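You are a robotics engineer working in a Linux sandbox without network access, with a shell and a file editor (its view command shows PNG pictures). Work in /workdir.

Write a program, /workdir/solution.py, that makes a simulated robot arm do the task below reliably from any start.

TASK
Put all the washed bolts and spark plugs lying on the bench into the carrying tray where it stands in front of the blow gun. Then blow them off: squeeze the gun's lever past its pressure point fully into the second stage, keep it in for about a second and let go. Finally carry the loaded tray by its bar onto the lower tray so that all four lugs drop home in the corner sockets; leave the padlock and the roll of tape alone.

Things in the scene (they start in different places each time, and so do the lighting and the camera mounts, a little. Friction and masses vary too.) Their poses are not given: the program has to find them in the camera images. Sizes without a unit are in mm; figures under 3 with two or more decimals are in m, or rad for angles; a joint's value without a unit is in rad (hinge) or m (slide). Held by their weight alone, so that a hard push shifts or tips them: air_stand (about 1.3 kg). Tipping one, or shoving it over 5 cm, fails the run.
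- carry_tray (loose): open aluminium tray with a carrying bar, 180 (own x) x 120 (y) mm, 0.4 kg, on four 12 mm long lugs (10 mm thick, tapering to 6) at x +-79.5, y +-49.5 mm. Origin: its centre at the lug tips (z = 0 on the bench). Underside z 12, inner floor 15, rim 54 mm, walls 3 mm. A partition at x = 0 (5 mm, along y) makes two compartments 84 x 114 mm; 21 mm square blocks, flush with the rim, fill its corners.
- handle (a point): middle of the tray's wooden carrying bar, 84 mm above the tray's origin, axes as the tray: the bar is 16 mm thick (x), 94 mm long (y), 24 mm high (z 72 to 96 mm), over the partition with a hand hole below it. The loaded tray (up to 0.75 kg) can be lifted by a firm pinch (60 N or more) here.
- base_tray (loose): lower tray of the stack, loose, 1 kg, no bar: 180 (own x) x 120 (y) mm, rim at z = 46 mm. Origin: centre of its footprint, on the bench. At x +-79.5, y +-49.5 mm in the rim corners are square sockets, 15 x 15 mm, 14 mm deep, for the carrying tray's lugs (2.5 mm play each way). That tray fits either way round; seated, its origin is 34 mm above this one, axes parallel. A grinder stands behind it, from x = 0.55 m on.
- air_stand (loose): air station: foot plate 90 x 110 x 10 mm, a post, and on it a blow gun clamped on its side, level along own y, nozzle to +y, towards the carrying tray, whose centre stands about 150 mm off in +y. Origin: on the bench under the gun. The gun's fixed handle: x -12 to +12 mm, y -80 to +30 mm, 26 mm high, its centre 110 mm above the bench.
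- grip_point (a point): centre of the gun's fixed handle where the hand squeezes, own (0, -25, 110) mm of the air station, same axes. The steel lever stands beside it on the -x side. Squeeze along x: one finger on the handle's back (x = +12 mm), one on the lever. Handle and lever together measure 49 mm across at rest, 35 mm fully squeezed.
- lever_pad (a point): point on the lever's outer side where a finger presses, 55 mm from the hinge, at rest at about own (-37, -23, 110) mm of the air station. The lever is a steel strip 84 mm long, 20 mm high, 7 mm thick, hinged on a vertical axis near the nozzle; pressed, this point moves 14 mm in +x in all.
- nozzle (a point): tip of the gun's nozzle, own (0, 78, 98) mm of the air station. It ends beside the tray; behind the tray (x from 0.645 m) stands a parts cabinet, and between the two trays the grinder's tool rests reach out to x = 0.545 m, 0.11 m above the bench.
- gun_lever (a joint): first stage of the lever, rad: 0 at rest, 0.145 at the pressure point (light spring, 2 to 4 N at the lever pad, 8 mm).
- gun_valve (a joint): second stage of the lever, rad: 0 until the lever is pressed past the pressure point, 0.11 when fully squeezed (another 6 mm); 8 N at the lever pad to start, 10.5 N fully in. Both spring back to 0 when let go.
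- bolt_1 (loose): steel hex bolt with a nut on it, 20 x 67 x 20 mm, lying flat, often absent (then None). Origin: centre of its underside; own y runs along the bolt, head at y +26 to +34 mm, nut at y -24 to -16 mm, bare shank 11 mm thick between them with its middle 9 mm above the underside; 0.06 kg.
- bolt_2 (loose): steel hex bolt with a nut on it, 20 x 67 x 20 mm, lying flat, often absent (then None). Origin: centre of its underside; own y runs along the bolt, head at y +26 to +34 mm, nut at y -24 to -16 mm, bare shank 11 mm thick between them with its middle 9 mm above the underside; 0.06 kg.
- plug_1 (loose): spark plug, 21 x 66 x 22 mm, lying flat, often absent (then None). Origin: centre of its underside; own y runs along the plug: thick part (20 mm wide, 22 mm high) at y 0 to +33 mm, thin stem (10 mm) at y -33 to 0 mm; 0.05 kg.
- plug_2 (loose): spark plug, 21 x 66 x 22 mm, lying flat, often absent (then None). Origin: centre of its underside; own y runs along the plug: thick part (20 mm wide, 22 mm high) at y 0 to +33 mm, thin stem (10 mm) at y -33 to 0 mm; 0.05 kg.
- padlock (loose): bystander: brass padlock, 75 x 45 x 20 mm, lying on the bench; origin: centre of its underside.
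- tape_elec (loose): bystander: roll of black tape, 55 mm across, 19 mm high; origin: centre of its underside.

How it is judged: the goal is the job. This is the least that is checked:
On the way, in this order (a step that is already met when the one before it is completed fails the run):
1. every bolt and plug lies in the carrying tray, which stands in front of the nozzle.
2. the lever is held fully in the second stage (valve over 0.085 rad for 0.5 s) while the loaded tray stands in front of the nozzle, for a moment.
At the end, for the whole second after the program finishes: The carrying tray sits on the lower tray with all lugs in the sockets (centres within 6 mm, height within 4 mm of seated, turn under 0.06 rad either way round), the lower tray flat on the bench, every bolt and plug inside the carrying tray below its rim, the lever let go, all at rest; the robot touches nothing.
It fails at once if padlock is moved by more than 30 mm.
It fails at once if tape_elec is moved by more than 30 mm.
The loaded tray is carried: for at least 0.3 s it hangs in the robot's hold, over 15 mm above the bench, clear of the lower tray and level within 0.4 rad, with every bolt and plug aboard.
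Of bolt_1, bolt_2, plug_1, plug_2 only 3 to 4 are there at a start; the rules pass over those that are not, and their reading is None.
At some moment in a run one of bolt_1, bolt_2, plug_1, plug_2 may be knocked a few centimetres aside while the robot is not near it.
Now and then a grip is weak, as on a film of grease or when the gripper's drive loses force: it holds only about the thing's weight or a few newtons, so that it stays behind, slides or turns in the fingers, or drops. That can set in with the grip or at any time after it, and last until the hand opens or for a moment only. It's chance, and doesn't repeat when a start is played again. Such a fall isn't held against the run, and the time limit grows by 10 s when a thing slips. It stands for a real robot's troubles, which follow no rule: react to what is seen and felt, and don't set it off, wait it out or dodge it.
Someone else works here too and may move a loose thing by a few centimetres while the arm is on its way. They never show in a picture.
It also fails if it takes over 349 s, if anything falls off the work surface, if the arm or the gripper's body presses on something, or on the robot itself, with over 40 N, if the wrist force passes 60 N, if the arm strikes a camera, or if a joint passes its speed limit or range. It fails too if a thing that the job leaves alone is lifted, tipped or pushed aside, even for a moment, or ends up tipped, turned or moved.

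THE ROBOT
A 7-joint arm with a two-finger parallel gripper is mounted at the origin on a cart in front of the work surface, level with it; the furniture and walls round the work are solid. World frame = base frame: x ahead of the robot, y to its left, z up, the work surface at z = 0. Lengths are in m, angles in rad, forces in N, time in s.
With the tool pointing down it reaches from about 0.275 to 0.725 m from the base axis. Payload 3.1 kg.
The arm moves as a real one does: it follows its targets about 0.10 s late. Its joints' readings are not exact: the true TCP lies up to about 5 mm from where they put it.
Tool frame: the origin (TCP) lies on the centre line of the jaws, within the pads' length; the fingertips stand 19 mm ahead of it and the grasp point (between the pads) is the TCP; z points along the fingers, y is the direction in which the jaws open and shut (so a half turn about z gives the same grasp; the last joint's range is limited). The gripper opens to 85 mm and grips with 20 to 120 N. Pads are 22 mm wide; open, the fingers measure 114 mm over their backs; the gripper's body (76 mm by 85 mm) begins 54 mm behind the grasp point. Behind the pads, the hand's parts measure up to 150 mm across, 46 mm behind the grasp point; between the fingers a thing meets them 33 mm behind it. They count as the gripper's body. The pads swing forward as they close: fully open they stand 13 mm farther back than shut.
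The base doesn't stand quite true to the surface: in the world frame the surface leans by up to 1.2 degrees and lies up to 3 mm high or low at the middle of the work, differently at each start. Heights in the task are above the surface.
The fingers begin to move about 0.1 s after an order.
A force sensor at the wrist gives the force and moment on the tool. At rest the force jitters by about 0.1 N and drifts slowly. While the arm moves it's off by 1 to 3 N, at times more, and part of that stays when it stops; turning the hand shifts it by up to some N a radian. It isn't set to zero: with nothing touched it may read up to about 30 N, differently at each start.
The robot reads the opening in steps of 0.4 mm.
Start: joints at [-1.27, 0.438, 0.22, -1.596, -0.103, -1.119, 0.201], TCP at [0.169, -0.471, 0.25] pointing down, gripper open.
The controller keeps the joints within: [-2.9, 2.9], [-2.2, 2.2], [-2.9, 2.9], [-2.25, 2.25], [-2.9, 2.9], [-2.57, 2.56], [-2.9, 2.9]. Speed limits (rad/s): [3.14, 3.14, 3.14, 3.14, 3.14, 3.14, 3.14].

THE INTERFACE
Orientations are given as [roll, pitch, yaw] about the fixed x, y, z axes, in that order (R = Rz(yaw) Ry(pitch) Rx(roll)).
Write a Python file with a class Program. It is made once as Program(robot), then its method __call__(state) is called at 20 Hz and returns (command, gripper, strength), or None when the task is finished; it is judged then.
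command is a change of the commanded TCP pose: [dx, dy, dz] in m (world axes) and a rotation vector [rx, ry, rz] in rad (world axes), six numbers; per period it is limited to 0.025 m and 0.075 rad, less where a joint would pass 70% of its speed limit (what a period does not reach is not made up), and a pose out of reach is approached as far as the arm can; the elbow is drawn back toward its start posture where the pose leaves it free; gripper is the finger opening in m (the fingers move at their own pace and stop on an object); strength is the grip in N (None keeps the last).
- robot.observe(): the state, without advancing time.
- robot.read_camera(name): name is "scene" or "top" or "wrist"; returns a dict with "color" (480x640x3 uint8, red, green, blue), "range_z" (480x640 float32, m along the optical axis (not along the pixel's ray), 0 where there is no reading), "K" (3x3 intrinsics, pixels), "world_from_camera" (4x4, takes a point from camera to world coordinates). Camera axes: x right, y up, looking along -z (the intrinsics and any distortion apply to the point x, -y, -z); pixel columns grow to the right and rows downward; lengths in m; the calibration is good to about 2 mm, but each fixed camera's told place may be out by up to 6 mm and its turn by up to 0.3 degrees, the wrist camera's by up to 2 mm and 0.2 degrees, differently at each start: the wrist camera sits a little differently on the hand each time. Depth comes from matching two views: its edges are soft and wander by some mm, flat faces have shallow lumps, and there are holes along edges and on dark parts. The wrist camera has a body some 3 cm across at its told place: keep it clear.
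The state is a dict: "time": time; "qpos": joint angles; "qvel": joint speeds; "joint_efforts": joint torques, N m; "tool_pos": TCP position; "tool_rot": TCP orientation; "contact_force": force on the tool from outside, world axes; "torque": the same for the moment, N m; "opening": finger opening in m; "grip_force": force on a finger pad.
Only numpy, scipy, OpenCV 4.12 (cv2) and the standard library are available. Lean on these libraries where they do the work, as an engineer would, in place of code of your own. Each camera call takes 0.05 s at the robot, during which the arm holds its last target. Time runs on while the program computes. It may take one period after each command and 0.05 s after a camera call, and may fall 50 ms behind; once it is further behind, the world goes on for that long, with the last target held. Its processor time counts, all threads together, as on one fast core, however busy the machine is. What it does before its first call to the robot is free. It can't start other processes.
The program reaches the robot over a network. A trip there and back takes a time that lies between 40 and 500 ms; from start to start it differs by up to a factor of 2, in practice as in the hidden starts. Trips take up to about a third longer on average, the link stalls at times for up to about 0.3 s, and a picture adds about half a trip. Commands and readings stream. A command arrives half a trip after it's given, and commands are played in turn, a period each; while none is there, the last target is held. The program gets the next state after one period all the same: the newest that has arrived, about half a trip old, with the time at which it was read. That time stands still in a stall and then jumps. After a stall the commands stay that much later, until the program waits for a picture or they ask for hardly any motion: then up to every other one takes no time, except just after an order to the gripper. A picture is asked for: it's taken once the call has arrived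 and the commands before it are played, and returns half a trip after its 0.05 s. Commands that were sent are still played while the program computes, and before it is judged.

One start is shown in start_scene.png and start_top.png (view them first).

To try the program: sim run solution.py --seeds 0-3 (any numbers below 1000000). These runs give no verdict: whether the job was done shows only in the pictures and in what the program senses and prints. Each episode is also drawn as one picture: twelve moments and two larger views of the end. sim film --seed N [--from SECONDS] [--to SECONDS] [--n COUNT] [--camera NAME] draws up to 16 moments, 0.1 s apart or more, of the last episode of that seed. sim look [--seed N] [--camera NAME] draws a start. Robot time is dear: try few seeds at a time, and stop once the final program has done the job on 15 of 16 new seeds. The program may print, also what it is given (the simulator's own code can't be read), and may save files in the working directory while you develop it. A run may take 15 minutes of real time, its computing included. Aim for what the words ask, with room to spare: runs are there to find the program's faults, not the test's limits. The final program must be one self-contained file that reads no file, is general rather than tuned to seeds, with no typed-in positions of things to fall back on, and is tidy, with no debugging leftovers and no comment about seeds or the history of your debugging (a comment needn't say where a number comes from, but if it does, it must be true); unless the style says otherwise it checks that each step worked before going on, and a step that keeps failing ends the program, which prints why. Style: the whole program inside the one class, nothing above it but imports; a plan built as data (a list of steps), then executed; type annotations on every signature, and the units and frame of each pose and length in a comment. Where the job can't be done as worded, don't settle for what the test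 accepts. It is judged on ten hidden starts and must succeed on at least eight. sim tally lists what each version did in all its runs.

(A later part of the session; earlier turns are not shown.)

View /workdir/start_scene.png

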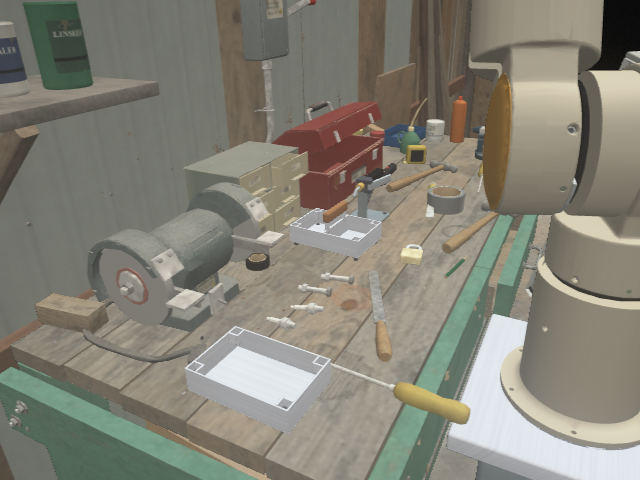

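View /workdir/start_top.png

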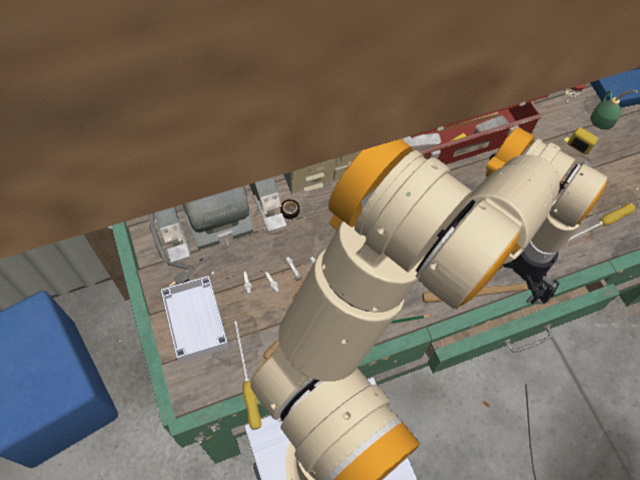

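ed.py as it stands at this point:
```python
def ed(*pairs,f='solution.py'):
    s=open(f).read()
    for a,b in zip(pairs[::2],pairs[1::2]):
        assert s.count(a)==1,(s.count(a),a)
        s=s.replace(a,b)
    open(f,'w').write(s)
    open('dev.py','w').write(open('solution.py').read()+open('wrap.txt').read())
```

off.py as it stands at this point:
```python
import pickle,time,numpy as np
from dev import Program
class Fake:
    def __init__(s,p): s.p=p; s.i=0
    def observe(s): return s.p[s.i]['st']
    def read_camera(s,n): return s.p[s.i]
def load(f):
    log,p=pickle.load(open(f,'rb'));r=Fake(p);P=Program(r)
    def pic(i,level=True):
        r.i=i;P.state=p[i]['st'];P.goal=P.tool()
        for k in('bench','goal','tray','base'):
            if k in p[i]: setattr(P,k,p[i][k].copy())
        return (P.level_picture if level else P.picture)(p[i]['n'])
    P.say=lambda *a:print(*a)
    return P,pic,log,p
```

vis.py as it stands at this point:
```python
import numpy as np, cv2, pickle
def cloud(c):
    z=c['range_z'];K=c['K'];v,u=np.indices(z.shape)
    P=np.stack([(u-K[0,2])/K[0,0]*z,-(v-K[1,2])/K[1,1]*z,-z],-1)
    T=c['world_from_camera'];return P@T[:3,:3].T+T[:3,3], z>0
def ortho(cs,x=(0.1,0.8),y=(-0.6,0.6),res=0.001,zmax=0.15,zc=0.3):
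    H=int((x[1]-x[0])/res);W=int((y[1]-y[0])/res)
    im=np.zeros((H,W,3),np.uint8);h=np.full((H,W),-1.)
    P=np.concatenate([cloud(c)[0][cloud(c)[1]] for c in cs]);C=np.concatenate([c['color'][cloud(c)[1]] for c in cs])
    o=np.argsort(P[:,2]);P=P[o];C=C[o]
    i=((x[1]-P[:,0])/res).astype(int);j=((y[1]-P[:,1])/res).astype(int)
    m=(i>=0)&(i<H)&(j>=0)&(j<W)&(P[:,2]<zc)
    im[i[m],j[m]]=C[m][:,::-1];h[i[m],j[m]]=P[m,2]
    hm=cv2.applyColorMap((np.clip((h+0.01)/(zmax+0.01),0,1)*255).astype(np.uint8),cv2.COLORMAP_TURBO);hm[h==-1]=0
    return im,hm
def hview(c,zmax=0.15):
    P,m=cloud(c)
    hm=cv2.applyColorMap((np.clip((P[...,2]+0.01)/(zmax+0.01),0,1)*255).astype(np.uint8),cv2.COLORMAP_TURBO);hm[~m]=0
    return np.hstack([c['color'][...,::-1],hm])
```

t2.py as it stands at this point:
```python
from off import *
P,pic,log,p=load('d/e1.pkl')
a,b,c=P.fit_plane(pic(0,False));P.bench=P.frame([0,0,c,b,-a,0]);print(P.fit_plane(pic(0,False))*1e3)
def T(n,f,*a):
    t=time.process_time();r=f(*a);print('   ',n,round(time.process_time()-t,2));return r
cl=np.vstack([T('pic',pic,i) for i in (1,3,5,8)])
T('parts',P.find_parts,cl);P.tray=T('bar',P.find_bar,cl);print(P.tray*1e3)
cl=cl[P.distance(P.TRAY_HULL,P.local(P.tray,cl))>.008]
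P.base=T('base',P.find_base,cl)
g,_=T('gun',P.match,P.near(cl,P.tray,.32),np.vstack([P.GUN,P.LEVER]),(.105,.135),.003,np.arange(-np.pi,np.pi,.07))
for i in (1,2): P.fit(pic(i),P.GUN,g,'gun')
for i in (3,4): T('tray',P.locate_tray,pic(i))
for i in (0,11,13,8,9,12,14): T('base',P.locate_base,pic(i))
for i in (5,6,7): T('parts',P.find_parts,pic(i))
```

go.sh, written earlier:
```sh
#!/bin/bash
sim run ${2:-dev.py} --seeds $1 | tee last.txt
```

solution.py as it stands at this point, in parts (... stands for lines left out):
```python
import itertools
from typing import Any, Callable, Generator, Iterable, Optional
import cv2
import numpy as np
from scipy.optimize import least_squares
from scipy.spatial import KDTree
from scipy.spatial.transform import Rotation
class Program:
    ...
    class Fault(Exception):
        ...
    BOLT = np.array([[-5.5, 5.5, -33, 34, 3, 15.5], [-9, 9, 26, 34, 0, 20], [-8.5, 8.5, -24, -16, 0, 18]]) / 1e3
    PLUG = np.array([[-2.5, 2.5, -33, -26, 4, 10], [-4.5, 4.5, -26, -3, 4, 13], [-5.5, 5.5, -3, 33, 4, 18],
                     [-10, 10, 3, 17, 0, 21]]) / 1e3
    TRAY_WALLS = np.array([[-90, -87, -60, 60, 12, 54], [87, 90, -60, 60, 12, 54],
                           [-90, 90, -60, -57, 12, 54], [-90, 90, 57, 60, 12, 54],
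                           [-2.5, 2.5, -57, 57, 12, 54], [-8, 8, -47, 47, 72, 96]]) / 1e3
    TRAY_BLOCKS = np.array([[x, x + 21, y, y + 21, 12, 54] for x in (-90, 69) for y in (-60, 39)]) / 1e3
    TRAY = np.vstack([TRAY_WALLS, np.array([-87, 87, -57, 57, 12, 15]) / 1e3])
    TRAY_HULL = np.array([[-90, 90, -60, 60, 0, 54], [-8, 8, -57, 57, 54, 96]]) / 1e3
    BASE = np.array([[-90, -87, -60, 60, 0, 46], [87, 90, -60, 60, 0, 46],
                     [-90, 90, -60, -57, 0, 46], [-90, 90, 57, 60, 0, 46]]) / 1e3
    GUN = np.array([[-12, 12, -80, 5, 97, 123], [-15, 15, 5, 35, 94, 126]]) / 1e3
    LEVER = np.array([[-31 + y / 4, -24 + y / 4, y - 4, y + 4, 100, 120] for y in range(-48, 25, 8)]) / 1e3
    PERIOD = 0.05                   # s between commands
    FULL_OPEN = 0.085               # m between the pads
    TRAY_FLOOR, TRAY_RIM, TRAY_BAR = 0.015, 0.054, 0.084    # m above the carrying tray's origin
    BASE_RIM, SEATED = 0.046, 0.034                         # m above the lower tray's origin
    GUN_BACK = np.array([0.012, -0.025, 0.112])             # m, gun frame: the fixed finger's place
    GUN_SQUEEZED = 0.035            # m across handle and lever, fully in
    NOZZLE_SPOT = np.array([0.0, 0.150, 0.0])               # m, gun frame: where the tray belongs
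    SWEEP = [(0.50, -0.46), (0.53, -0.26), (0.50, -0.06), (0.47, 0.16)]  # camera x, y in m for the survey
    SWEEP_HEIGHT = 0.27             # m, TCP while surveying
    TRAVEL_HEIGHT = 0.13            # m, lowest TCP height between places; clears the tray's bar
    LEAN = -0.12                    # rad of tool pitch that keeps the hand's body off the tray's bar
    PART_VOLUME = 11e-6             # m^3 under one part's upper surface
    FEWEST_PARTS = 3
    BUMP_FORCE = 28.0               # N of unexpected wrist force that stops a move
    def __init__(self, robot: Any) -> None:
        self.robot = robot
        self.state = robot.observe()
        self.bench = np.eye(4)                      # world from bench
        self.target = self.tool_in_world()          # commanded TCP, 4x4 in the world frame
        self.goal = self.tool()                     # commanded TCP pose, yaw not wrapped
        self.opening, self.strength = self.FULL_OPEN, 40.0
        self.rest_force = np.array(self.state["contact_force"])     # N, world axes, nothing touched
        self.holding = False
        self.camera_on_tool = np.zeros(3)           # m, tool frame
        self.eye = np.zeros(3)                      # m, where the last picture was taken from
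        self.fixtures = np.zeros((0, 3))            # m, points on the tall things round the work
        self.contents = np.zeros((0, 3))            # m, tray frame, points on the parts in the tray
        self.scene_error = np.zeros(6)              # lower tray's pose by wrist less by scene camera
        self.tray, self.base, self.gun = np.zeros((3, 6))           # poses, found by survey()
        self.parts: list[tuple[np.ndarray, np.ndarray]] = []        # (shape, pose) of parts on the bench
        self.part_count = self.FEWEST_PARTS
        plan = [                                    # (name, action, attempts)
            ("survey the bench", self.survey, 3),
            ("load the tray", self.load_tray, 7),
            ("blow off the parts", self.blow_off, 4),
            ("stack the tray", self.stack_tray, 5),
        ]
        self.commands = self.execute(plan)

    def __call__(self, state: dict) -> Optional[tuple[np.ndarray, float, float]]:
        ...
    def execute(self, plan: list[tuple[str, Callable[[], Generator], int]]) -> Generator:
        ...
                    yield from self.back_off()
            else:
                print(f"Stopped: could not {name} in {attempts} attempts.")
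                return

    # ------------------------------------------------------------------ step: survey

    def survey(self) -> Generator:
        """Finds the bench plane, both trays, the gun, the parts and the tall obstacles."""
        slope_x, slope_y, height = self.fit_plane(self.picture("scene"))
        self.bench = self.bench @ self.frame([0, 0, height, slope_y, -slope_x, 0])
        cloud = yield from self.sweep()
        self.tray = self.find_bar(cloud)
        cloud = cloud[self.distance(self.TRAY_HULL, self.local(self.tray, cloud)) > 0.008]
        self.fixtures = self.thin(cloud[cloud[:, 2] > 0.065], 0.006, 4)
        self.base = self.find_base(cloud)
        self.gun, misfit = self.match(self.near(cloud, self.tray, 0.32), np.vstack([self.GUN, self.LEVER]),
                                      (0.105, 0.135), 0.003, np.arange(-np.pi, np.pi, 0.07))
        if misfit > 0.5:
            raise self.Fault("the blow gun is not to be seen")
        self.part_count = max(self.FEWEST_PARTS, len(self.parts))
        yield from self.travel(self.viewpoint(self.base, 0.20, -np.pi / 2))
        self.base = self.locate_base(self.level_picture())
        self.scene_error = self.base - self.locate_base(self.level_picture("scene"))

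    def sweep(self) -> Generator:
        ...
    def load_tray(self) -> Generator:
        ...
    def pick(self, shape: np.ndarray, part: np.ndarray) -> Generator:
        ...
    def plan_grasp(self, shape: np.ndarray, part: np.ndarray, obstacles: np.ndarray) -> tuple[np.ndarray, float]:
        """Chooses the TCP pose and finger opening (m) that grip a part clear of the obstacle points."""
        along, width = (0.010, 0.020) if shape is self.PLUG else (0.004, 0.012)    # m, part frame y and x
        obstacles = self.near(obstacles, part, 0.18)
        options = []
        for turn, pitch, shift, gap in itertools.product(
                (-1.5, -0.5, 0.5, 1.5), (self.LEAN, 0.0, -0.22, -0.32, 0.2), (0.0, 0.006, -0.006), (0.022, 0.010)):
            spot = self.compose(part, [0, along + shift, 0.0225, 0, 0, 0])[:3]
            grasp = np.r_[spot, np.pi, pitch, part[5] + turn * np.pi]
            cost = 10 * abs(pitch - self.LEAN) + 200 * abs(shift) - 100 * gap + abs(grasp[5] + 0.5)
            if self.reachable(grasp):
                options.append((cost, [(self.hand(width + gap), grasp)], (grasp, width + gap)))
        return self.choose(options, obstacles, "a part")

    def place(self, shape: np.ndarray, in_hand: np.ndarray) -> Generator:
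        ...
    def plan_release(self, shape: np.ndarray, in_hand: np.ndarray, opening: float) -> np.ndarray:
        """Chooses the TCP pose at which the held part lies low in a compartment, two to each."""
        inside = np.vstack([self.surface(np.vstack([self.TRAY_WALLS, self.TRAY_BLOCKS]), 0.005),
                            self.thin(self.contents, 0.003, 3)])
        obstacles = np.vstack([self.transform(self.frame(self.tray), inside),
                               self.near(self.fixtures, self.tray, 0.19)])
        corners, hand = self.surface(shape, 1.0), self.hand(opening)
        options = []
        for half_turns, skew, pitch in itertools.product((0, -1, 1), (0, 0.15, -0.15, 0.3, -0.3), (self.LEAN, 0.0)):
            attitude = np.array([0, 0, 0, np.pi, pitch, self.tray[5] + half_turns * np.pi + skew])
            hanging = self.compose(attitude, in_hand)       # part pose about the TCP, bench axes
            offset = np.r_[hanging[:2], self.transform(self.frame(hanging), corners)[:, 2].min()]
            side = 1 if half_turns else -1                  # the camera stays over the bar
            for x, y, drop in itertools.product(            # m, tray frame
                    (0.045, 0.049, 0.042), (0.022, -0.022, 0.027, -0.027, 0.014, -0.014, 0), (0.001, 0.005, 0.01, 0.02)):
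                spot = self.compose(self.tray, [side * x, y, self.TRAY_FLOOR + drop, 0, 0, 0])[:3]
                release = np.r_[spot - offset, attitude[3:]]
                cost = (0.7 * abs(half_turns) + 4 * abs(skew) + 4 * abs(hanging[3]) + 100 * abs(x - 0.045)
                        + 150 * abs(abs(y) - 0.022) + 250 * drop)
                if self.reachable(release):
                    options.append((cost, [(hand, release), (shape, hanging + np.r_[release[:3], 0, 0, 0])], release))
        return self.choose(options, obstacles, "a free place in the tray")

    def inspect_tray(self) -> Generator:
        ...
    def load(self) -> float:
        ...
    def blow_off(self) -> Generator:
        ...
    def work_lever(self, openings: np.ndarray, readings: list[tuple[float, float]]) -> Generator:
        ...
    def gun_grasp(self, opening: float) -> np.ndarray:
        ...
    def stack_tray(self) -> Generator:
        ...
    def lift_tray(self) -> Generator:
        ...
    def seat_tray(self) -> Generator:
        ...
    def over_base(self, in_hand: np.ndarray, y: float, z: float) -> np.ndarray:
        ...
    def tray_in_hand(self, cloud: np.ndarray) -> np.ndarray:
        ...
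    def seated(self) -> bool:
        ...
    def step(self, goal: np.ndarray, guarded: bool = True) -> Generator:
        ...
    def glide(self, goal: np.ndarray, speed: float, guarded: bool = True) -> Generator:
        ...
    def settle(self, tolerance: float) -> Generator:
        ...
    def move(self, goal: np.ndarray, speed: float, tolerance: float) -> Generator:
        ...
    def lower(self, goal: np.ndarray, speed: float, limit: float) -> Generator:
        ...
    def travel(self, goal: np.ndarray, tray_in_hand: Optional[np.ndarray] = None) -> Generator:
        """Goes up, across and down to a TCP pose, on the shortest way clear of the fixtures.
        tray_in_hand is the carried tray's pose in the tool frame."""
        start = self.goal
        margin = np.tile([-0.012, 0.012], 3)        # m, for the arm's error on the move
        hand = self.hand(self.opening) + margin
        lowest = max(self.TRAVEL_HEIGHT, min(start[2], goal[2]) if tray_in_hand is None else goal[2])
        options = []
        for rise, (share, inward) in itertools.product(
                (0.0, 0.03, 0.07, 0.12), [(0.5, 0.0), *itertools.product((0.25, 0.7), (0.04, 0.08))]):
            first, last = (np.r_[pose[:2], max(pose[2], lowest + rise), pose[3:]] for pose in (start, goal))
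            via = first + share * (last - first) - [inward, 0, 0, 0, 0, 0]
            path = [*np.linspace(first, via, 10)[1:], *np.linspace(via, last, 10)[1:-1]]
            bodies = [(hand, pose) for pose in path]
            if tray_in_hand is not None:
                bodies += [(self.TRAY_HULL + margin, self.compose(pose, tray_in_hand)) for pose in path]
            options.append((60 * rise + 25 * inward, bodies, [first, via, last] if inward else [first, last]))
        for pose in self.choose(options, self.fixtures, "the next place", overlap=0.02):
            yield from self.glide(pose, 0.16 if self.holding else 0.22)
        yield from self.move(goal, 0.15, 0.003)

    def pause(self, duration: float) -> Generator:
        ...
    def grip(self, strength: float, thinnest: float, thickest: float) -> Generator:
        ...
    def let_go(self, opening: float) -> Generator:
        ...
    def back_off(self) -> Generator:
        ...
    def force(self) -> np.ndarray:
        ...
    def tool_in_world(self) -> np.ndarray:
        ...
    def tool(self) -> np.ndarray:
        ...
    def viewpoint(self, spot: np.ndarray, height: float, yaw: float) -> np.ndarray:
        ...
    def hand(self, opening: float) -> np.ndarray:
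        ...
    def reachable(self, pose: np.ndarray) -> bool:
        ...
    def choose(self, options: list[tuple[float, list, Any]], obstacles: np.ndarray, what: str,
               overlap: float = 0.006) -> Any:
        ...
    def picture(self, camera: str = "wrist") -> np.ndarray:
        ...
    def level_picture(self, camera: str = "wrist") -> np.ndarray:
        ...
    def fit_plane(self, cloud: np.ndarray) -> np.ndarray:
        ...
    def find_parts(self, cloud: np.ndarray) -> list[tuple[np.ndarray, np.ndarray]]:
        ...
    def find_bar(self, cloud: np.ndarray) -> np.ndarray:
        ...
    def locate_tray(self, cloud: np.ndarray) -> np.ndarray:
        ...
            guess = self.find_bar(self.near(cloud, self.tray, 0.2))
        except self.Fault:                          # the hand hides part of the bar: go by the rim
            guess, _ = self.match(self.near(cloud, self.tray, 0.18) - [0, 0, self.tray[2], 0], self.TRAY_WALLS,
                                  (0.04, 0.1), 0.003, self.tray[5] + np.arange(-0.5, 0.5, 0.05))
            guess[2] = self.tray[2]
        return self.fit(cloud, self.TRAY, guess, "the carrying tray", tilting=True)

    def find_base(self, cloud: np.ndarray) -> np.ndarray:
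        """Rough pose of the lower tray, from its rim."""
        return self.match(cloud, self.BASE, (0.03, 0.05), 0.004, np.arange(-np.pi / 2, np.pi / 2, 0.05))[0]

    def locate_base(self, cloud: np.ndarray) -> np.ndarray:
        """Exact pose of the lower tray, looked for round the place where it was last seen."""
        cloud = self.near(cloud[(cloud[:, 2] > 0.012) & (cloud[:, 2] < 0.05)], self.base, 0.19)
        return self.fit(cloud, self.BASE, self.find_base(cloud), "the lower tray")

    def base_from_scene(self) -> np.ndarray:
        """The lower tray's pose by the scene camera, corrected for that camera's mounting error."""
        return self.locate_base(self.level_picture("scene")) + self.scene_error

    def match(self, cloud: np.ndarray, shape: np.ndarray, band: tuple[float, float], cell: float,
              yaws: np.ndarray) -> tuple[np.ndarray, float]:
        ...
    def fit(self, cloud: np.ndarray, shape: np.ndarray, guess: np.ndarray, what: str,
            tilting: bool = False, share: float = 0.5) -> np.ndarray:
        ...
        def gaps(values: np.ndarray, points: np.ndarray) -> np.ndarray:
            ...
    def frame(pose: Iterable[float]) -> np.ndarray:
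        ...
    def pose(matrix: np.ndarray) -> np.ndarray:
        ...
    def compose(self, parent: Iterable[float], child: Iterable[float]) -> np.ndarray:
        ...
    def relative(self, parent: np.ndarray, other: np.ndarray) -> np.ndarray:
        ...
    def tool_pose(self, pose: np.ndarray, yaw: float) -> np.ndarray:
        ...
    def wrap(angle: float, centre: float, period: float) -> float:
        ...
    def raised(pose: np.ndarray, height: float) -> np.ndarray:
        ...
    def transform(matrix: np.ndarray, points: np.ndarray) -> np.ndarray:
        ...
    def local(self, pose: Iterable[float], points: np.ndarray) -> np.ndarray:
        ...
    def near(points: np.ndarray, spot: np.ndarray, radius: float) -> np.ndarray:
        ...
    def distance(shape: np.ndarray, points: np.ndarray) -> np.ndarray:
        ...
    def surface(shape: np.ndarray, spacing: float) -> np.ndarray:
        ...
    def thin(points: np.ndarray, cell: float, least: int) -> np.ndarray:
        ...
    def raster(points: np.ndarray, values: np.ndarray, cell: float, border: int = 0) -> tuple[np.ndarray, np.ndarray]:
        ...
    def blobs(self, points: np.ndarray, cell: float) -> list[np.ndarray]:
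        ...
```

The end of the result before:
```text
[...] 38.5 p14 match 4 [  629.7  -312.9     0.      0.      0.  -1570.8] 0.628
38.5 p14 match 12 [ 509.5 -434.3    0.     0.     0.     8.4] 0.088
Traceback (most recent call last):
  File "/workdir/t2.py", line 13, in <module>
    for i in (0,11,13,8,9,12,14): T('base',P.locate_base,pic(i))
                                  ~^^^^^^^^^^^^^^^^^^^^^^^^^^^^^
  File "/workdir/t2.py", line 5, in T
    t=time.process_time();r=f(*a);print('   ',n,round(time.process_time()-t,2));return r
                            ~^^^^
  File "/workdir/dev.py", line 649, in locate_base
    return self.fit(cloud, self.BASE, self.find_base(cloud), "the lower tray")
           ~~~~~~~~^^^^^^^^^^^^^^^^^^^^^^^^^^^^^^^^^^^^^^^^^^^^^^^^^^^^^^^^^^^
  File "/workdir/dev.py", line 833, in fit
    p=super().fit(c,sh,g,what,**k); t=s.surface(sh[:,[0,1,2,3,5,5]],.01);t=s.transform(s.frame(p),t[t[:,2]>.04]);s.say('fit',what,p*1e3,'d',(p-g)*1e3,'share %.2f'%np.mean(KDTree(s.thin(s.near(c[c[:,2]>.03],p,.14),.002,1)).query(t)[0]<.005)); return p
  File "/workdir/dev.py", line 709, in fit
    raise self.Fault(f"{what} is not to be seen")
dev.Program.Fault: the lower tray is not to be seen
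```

```bash
cd /workdir; python3 - <<'E'
from ed import ed
ed('''        return self.match(cloud, self.BASE, (0.03, 0.05), 0.004, np.arange(-np.pi / 2, np.pi / 2, 0.05))[0]

    def locate_base(self, cloud: np.ndarray) -> np.ndarray:
        """Exact pose of the lower tray, looked for round the place where it was last seen."""
        cloud = self.near(cloud[(cloud[:, 2] > 0.012) & (cloud[:, 2] < 0.05)], self.base, 0.19)
        return self.fit(cloud, self.BASE, self.find_base(cloud), "the lower tray")
''','''        cloud = cloud[(cloud[:, 2] > 0.012) & (cloud[:, 2] < 0.05)]
        rim = np.vstack([self.BASE + np.tile([-0.002, 0.002], 3), self.TRAY_BLOCKS])    # as blurred by the grid
        rim[:, 5] = self.BASE_RIM
        guess, _ = self.match(cloud, rim, (0.03, 0.05), 0.004, np.arange(-np.pi / 2, np.pi / 2, 0.05))
        return self.fit(cloud, self.BASE, guess, "the lower tray", share=share)
''',
'''    def find_base(self, cloud: np.ndarray) -> np.ndarray:
        """Rough pose of the lower tray, from its rim."""''','''    def locate_base(self, cloud: np.ndarray, share: float) -> np.ndarray:
        """Exact pose of the lower tray, of whose rim at least the given share must be seen."""''',
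"self.base = self.find_base(cloud)","self.base = self.locate_base(cloud, 0.7)",
'''        self.base = self.locate_base(self.level_picture())
        self.scene_error = self.base - self.locate_base(self.level_picture("scene"))
''','''        self.base, self.scene_error = self.locate_base(self.level_picture(), 0.7), np.zeros(6)
        self.scene_error = self.base - self.base_from_scene()
        if np.linalg.norm(self.scene_error[:3]) > 0.02:
            raise self.Fault("the cameras disagree about the lower tray")
''',
'''self.locate_base(self.level_picture("scene")) + self.scene_error''','''self.locate_base(self.near(self.level_picture("scene"), self.base, 0.19), 0.3) + self.scene_error''',
"*np.linspace(via, last, 10)[1:-1]]","*np.linspace(via, last, 10)[1:-1]]",
'''        options = []
        for rise,''','''        if self.distance(hand - margin, self.local(goal, self.fixtures)).min(initial=0.0) < -0.004:
            raise self.Fault("a fixture is in the hand's way")
        options = []
        for rise,''')
ed("if len(sh)!=3:","if sh is not s.BOLT and sh is not s.PLUG:",f='wrap.txt')
E
cat > t2.py <<'E'
from off import *
P,pic,log,p=load('d/r16129.pkl')
cl=np.vstack([pic(i) for i in (1,2,3,4)])
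P.find_parts(cl);P.tray=P.find_bar(cl);print(P.tray*1e3)
cl=cl[P.distance(P.TRAY_HULL,P.local(P.tray,cl))>.008]
b=P.locate_base(cl,.7);P.locate_base(pic(4),.7);P.locate_base(P.near(pic(5),b,.19),.3)
from vis import *
F=P.thin(cl[cl[:,2]>.065],.006,4);print(len(F))
im=np.zeros((600,1100),np.uint8)
for x,y,z in F[np.argsort(F[:,2])]: cv2.circle(im,(int((.4-y)*1e3),int((.85-x)*1e3)),3,int(z*850),-1)
cv2.imwrite('a.png',np.vstack([cv2.applyColorMap(im,cv2.COLORMAP_TURBO),ortho(p[1:5],x=(.15,.85),y=(-.7,.4001),zc=.22)[0]]))
E
python3 t2.py
```

View /workdir/a.png

```text
tag 6617
parts [('P', [454, -133, 1436]), ('B', [472, -13, 1705]), ('P', [479, -79, 1436]), ('B', [485, 46, 1610])] [0.321, 0.379, 0.316, 0.252, 0.273, 0.293, 0.36, 0.045, 0.062, 0.294, 0.358, 0.069, 0.062, 0.22, 0.245, 0.256, 0.254, 0.282]
[ 525.2 -292.3    0.3   -3.1    0.    27.7]
match 8 [ 425.4  177.8    0.     0.     0.  -120.8] 0.095
fit the lower tray [ 426.7  177.2   -0.1    0.     0.  -100.4] d [ 1.2 -0.7 -0.1  0.   0.  20.4] share 1.00
match 8 [ 428.3  177.6    0.     0.     0.  -120.8] 0.117
fit the lower tray [ 426.7  177.3    0.2    0.     0.  -100.1] d [-1.6 -0.3  0.2  0.   0.  20.7] share 1.00
match 8 [ 425.   177.2    0.     0.     0.  -120.8] 0.118
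fit the lower tray [427.1 178.6  -1.7   0.    0.  -91. ] d [ 2.1  1.4 -1.7  0.   0.  29.8] share 0.97
2720
```

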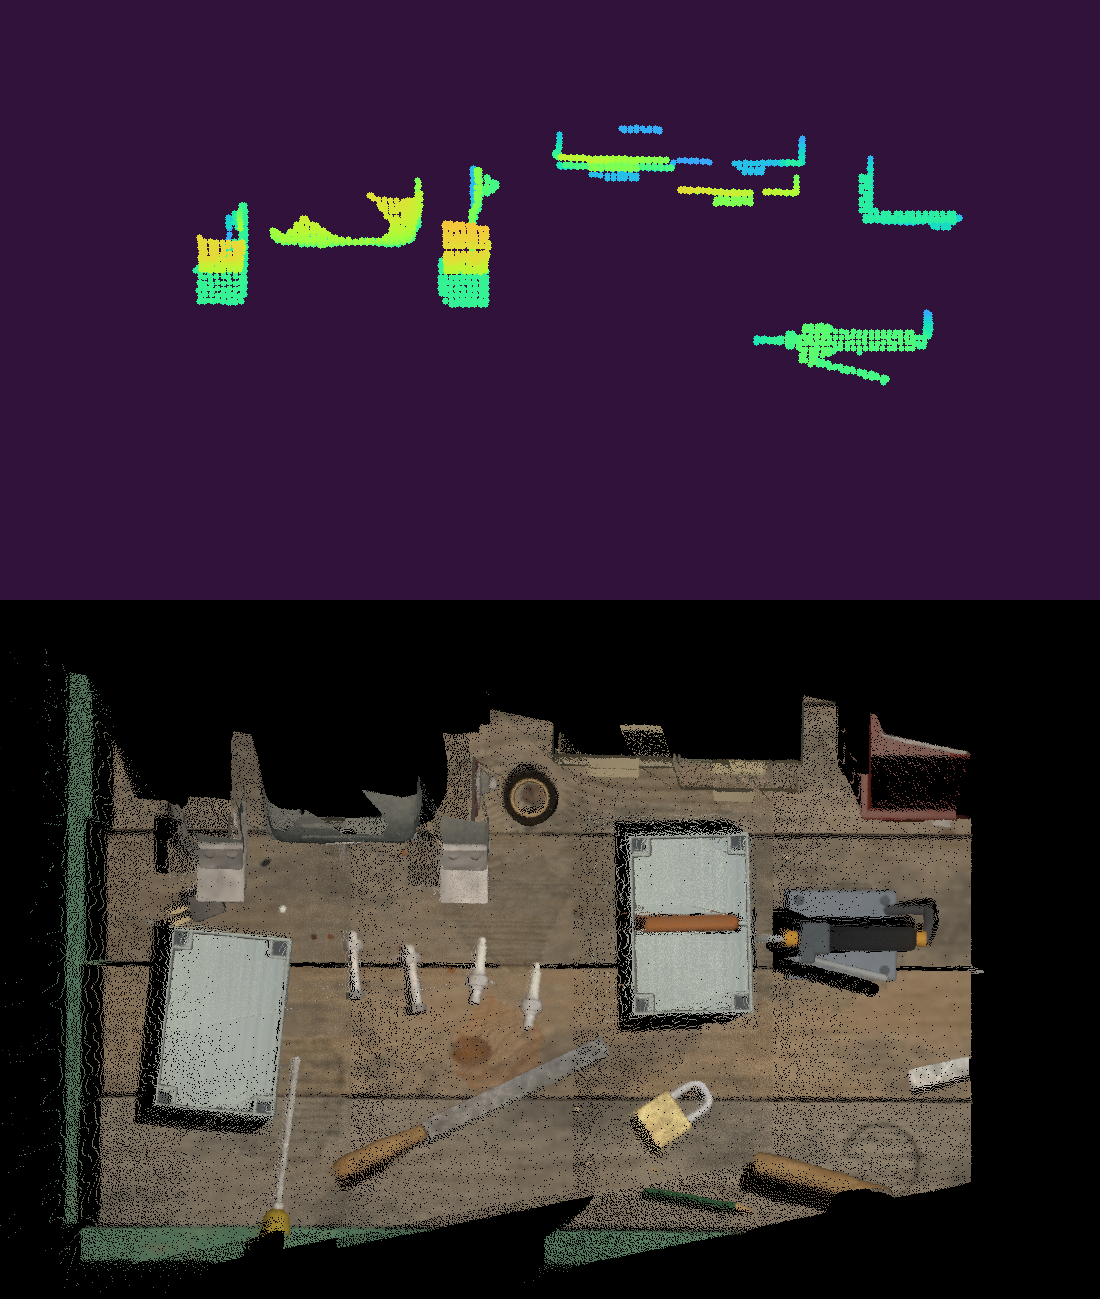

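```bash
cd /workdir; python3 - <<'E'
from ed import ed
ed('''        slope_x, slope_y, height = self.fit_plane(self.picture("scene"))
        self.bench = self.bench @ self.frame([0, 0, height, slope_y, -slope_x, 0])
        cloud = yield from self.sweep()
''','''        cloud = yield from self.sweep()
''',
'''    def survey(self) -> Generator:
        """Finds the bench plane, both trays, the gun, the parts and the tall obstacles."""
''','''    def find_bench(self) -> Generator:
        """Sets up the bench frame and notes the tall furniture while the arm is still out of the way."""
        slope_x, slope_y, height = self.fit_plane(self.picture("scene"))
        self.bench = self.bench @ self.frame([0, 0, height, slope_y, -slope_x, 0])
        cloud = self.near(self.picture("scene"), np.zeros(2), 1.0)
        self.backdrop = self.thin(cloud[(cloud[:, 0] > self.goal[0] + 0.3) & (cloud[:, 2] > 0.14)], 0.012, 3)
        yield from self.pause(0.1)

    def survey(self) -> Generator:
        """Finds both trays, the gun, the parts and the obstacles near them."""
''',
'''        self.fixtures = self.thin(cloud[cloud[:, 2] > 0.065], 0.006, 4)
''','''        tall = self.thin(cloud[cloud[:, 2] > 0.065], 0.006, 4)
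        self.fixtures = np.vstack([tall, self.backdrop[KDTree(tall).query(self.backdrop)[0] > 0.02]])
''',
'''        self.contents = np.zeros((0, 3))  ''','''        self.backdrop = np.zeros((0, 3))            # m, the same as the scene camera sees them
        self.contents = np.zeros((0, 3))  ''',
'''            ("survey the bench"''','''            ("find the bench", self.find_bench, 2),
            ("survey the bench"''')
E
./go.sh 1; cat $(ls -t d/r*.txt | head -1)
```

```text
seed 1: stopped at 174.00 s: the program stopped with an error, or used up its computing time (174.0 s, 17.88 s of it while the program computed)
  peaks (forces smoothed over 0.04 s; joint_speed as a share of its limit): {'wrist_N': 59.06, 'joint_speed': 0.39}; upsets: ['plug_1 knocked at 38.7 s']
  printed:
    Traceback (most recent call last):
      File "/workdir/dev.py", line 840, in __call__
        if o is None or st['time']>345: s.dump(); return None
                                        ~~~~~~^^
      File "/workdir/dev.py", line 835, in dump
        _pk.dump((s.log,s.robot.pics),open('d/r%s.pkl'%s.tag,'wb')); open('d/r%s.txt'%s.tag,'w').write('\n'.join(s.txt)+'\n')
        ~~~~~~~~^^^^^^^^^^^^^^^^^^^^^^^^^^^^^^^^^^^^^^^^^^^^^^^^^^^
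    OSError: [Errno 27] File too large
    tag 16129
      0.6 s  find the bench: done
     15.0 s  survey the bench: done
     48.3 s  load the tray: the fingers closed to 0 mm
     88.1 s  load the tray: the hand has no room to reach a part
    104.6 s  load the tray: the hand has no room to reach a part
    121.1 s  load the tray: the hand has no room to reach a part
    137.7 s  load the tray: the hand has no room to reach a part
    154.4 s  load the tray: the hand has no room to reach a part
    171.1 s  load the tray: the hand has no room to reach a part
    Stopped: could not load the tray in 7 attempts.
seed 1 drawn, picture: /workdir/pics/film_4_1.png
1 run
10.5 p4 match 4 [ 307.7  114.6    0.     0.     0.  1396.3] 0.345
10.5 p4 match 4 [ 288.8  117.     0.     0.     0.  4617.9] 0.379
10.5 p4 match 4 [  337.7  -305.6     0.      0.      0.  -1396.3] 0.503
10.5 p4 match 4 [  314.8   -22.3     0.      0.      0.  -2443.5] 0.342
10.5 p4 match 4 [329.8 -42.7   0.    0.    0.  658.1] 0.252
10.5 p4 match 4 [  320.5   -45.5     0.      0.      0.  -2094.4] 0.305
10.5 p4 match 4 [  322.5   -45.      0.      0.      0.  -2214.4] 0.293
10.5 p4 match 4 [ 374.1 -541.8    0.     0.     0.    -0. ] 0.386
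10.5 p4 match 4 [ 454.8 -133.8    0.     0.     0.  1396.3] 0.032
10.5 p4 match 4 [ 454.8 -133.6    0.     0.     0.  1436.3] 0.045
10.5 p4 match 4 [ 547.5 -295.8    0.     0.     0.   174.5] 0.588
10.5 p4 match 4 [ 472.1  -12.4    0.     0.     0.  1745.3] 0.274
10.5 p4 match 4 [ 472.1  -13.4    0.     0.     0.  1705.3] 0.294
10.5 p4 match 4 [ 479.9  -80.5    0.     0.     0.  1396.3] 0.049
10.5 p4 match 4 [ 479.9  -79.5    0.     0.     0.  1436.3] 0.069
10.5 p4 match 4 [ 514.    46.6    0.     0.     0.  1570.8] 0.268
10.5 p4 match 4 [ 491.5   46.7    0.     0.     0.  4752.4] 0.22
10.5 p4 match 4 [  489.9  -422.3     0.      0.      0.  -3141.6] 0.287
10.5 p4 match 4 [  488.3  -426.3     0.      0.      0.  -3181.6] 0.256
10.5 p4 match 4 [ 552.2 -400.4    0.     0.     0.  2618. ] 0.376
10.5 p4 match 4 [  544.8  -393.4     0.      0.      0.  -2792.5] 0.34
10.5 p4 match 4 [ 551.1 -418.3    0.     0.     0.   229.1] 0.282
10.5 p4 match 4 [ 514.7 -279.8    0.     0.     0.   349.1] 0.586
10.5 p4 match 4 [  678.1  -293.2     0.      0.      0.  -1570.8] 0.854
10.5 p4 match 4 [ 688.5 -189.1    0.     0.     0.  2967.1] 0.698
10.5 p4 parts [('P', [454, -133, 1436]), ('B', [472, -13, 1705]), ('P', [479, -79, 1436]), ('B', [485, 46, 1610])] [0.321, 0.316, 0.273, 0.36, 0.062, 0.358, 0.062, 0.245, 0.254]
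10.5 p4 match 4 [  629.4  -294.2     0.      0.      0.  -1570.8] 0.623
10.5 p4 match 12 [ 509.  -432.6    0.     0.     0.     8.4] 0.103
24.6 p9 match 4 [ 307.9  114.1    0.     0.     0.  1396.3] 0.358
24.6 p9 match 4 [ 288.2  117.1    0.     0.     0.  4617.9] 0.379
24.6 p9 match 4 [  338.6  -305.3     0.      0.      0.  -1396.3] 0.489
24.6 p9 match 4 [ 358.1 -107.     0.     0.     0.   523.6] 0.315
24.6 p9 match 4 [352.3 -91.    0.    0.    0.  643.6] 0.257
24.6 p9 match 4 [ 374.  -541.6    0.     0.     0.    -0. ] 0.378
24.6 p9 match 4 [ 455.  -134.     0.     0.     0.  1396.3] 0.023
24.6 p9 match 4 [ 454.9 -133.7    0.     0.     0.  1436.3] 0.044
24.6 p9 match 4 [ 547.4 -288.1    0.     0.     0.  2792.5] 0.609
24.6 p9 match 4 [ 472.3  -13.     0.     0.     0.  1745.3] 0.274
24.6 p9 match 4 [ 481.3  -12.     0.     0.     0.  1705.3] 0.318
24.6 p9 match 4 [ 479.4  -79.4    0.     0.     0.  1396.3] 0.054
24.6 p9 match 4 [ 480.2  -79.6    0.     0.     0.  1436.3] 0.066
24.6 p9 match 4 [ 513.4   49.3    0.     0.     0.  1745.3] 0.271
24.6 p9 match 4 [ 491.7   46.6    0.     0.     0.  4766.9] 0.223
24.6 p9 match 4 [  487.9  -419.9     0.      0.      0.  -3141.6] 0.256
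24.6 p9 match 4 [  488.9  -421.8     0.      0.      0.  -3181.6] 0.243
24.6 p9 match 4 [ 551.8 -435.7    0.     0.     0.  2443.5] 0.383
24.6 p9 match 4 [ 539.8 -488.1    0.     0.     0.  -523.6] 0.367
24.6 p9 match 4 [  504.2  -295.2     0.      0.      0.  -2443.5] 0.586
24.6 p9 match 4 [ 549.8 -398.3    0.     0.     0.  2792.5] 0.351
24.6 p9 match 4 [  678.   -293.3     0.      0.      0.  -1570.8] 0.897
24.6 p9 match 4 [ 688.8 -188.3    0.     0.     0.  2967.1] 0.623
24.6 p9 parts [('P', [454, -133, 1436]), ('B', [472, -13, 1705]), ('P', [480, -79, 1436]), ('B', [485, 46, 1610])] [0.318, 0.272, 0.381, 0.057, 0.357, 0.059, 0.229]
24.6 p9 match 4 [  630.3  -292.8     0.      0.      0.  -1570.8] 0.635
24.6 p9 match 12 [ 507.9 -434.2    0.     0.     0.     8.4] 0.103
38.5 p14 match 4 [ 305.9  115.3    0.     0.     0.  1396.3] 0.34
38.5 p14 match 4 [ 283.2  117.9    0.     0.     0.  4617.9] 0.393
38.5 p14 match 4 [  337.1  -305.3     0.      0.      0.  -1396.3] 0.49
38.5 p14 match 4 [ 357.2 -104.1    0.     0.     0.   523.6] 0.311
38.5 p14 match 4 [350.9 -88.1   0.    0.    0.  643.6] 0.264
38.5 p14 match 4 [ 375.2 -542.8    0.     0.     0.    -0. ] 0.384
38.5 p14 match 4 [ 454.7 -133.5    0.     0.     0.  1396.3] 0.029
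38.5 p14 match 4 [ 454.8 -133.1    0.     0.     0.  1436.3] 0.03
38.5 p14 match 4 [  542.5  -300.1     0.      0.      0.  -2967.1] 0.613
38.5 p14 match 4 [ 496.1  -10.2    0.     0.     0.  1745.3] 0.284
38.5 p14 match 4 [ 478.7  -12.9    0.     0.     0.  1705.3] 0.29
38.5 p14 match 4 [ 478.8  -79.4    0.     0.     0.  1396.3] 0.051
38.5 p14 match 4 [ 479.6  -80.     0.     0.     0.  1436.3] 0.059
38.5 p14 match 4 [ 512.6   49.5    0.     0.     0.  1745.3] 0.263
38.5 p14 match 4 [ 490.9   46.2    0.     0.     0.  4806.9] 0.215
38.5 p14 match 4 [  488.2  -425.3     0.      0.      0.  -3141.6] 0.279
38.5 p14 match 4 [  488.9  -424.      0.      0.      0.  -3181.6] 0.25
38.5 p14 match 4 [  544.4  -394.4     0.      0.      0.  -2792.5] 0.355
38.5 p14 match 4 [  500.1  -308.      0.      0.      0.  -1047.2] 0.605
38.5 p14 match 4 [  688.1  -283.1     0.      0.      0.  -3141.6] 0.895
38.5 p14 match 4 [ 689.5 -246.3    0.     0.     0.   174.5] 0.681
38.5 p14 parts [('P', [454, -133, 1436]), ('B', [472, -14, 1705]), ('P', [479, -79, 1436]), ('B', [485, 46, 1610])] [0.3, 0.271, 0.37, 0.059, 0.359, 0.074, 0.245]
38.5 p14 match 4 [  629.7  -312.9     0.      0.      0.  -1570.8] 0.628
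38.5 p14 match 12 [ 509.5 -434.3    0.     0.     0.     8.4] 0.088
```

```bash
cd /workdir; ls -la d; df -h . | tail -1; sim film --seed 1 --from 38 --to 49 --n 16 --camera wrist; sim film --seed 1 --from 50 --to 88 --n 16 --camera wrist
```

View /workdir/pics/film_4_1.png

```text
total 105744
drwxr-xr-x 2 agent agent     4096 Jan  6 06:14 .
drwxr-xr-x 4 agent agent     4096 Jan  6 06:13 ..
-rw-r--r-- 1 agent agent 34693685 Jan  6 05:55 e1.pkl
-rw-r--r-- 1 agent agent 67108864 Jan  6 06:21 r16129.pkl
-rw-r--r-- 1 agent agent     5595 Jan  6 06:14 r16129.txt
-rw-r--r-- 1 agent agent  6453175 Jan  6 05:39 s0.pkl
/dev/vda        252G  1.8G   80G   3% /
picture: /workdir/pics/part_0_1.png
picture: /workdir/pics/part_1_1.png
```

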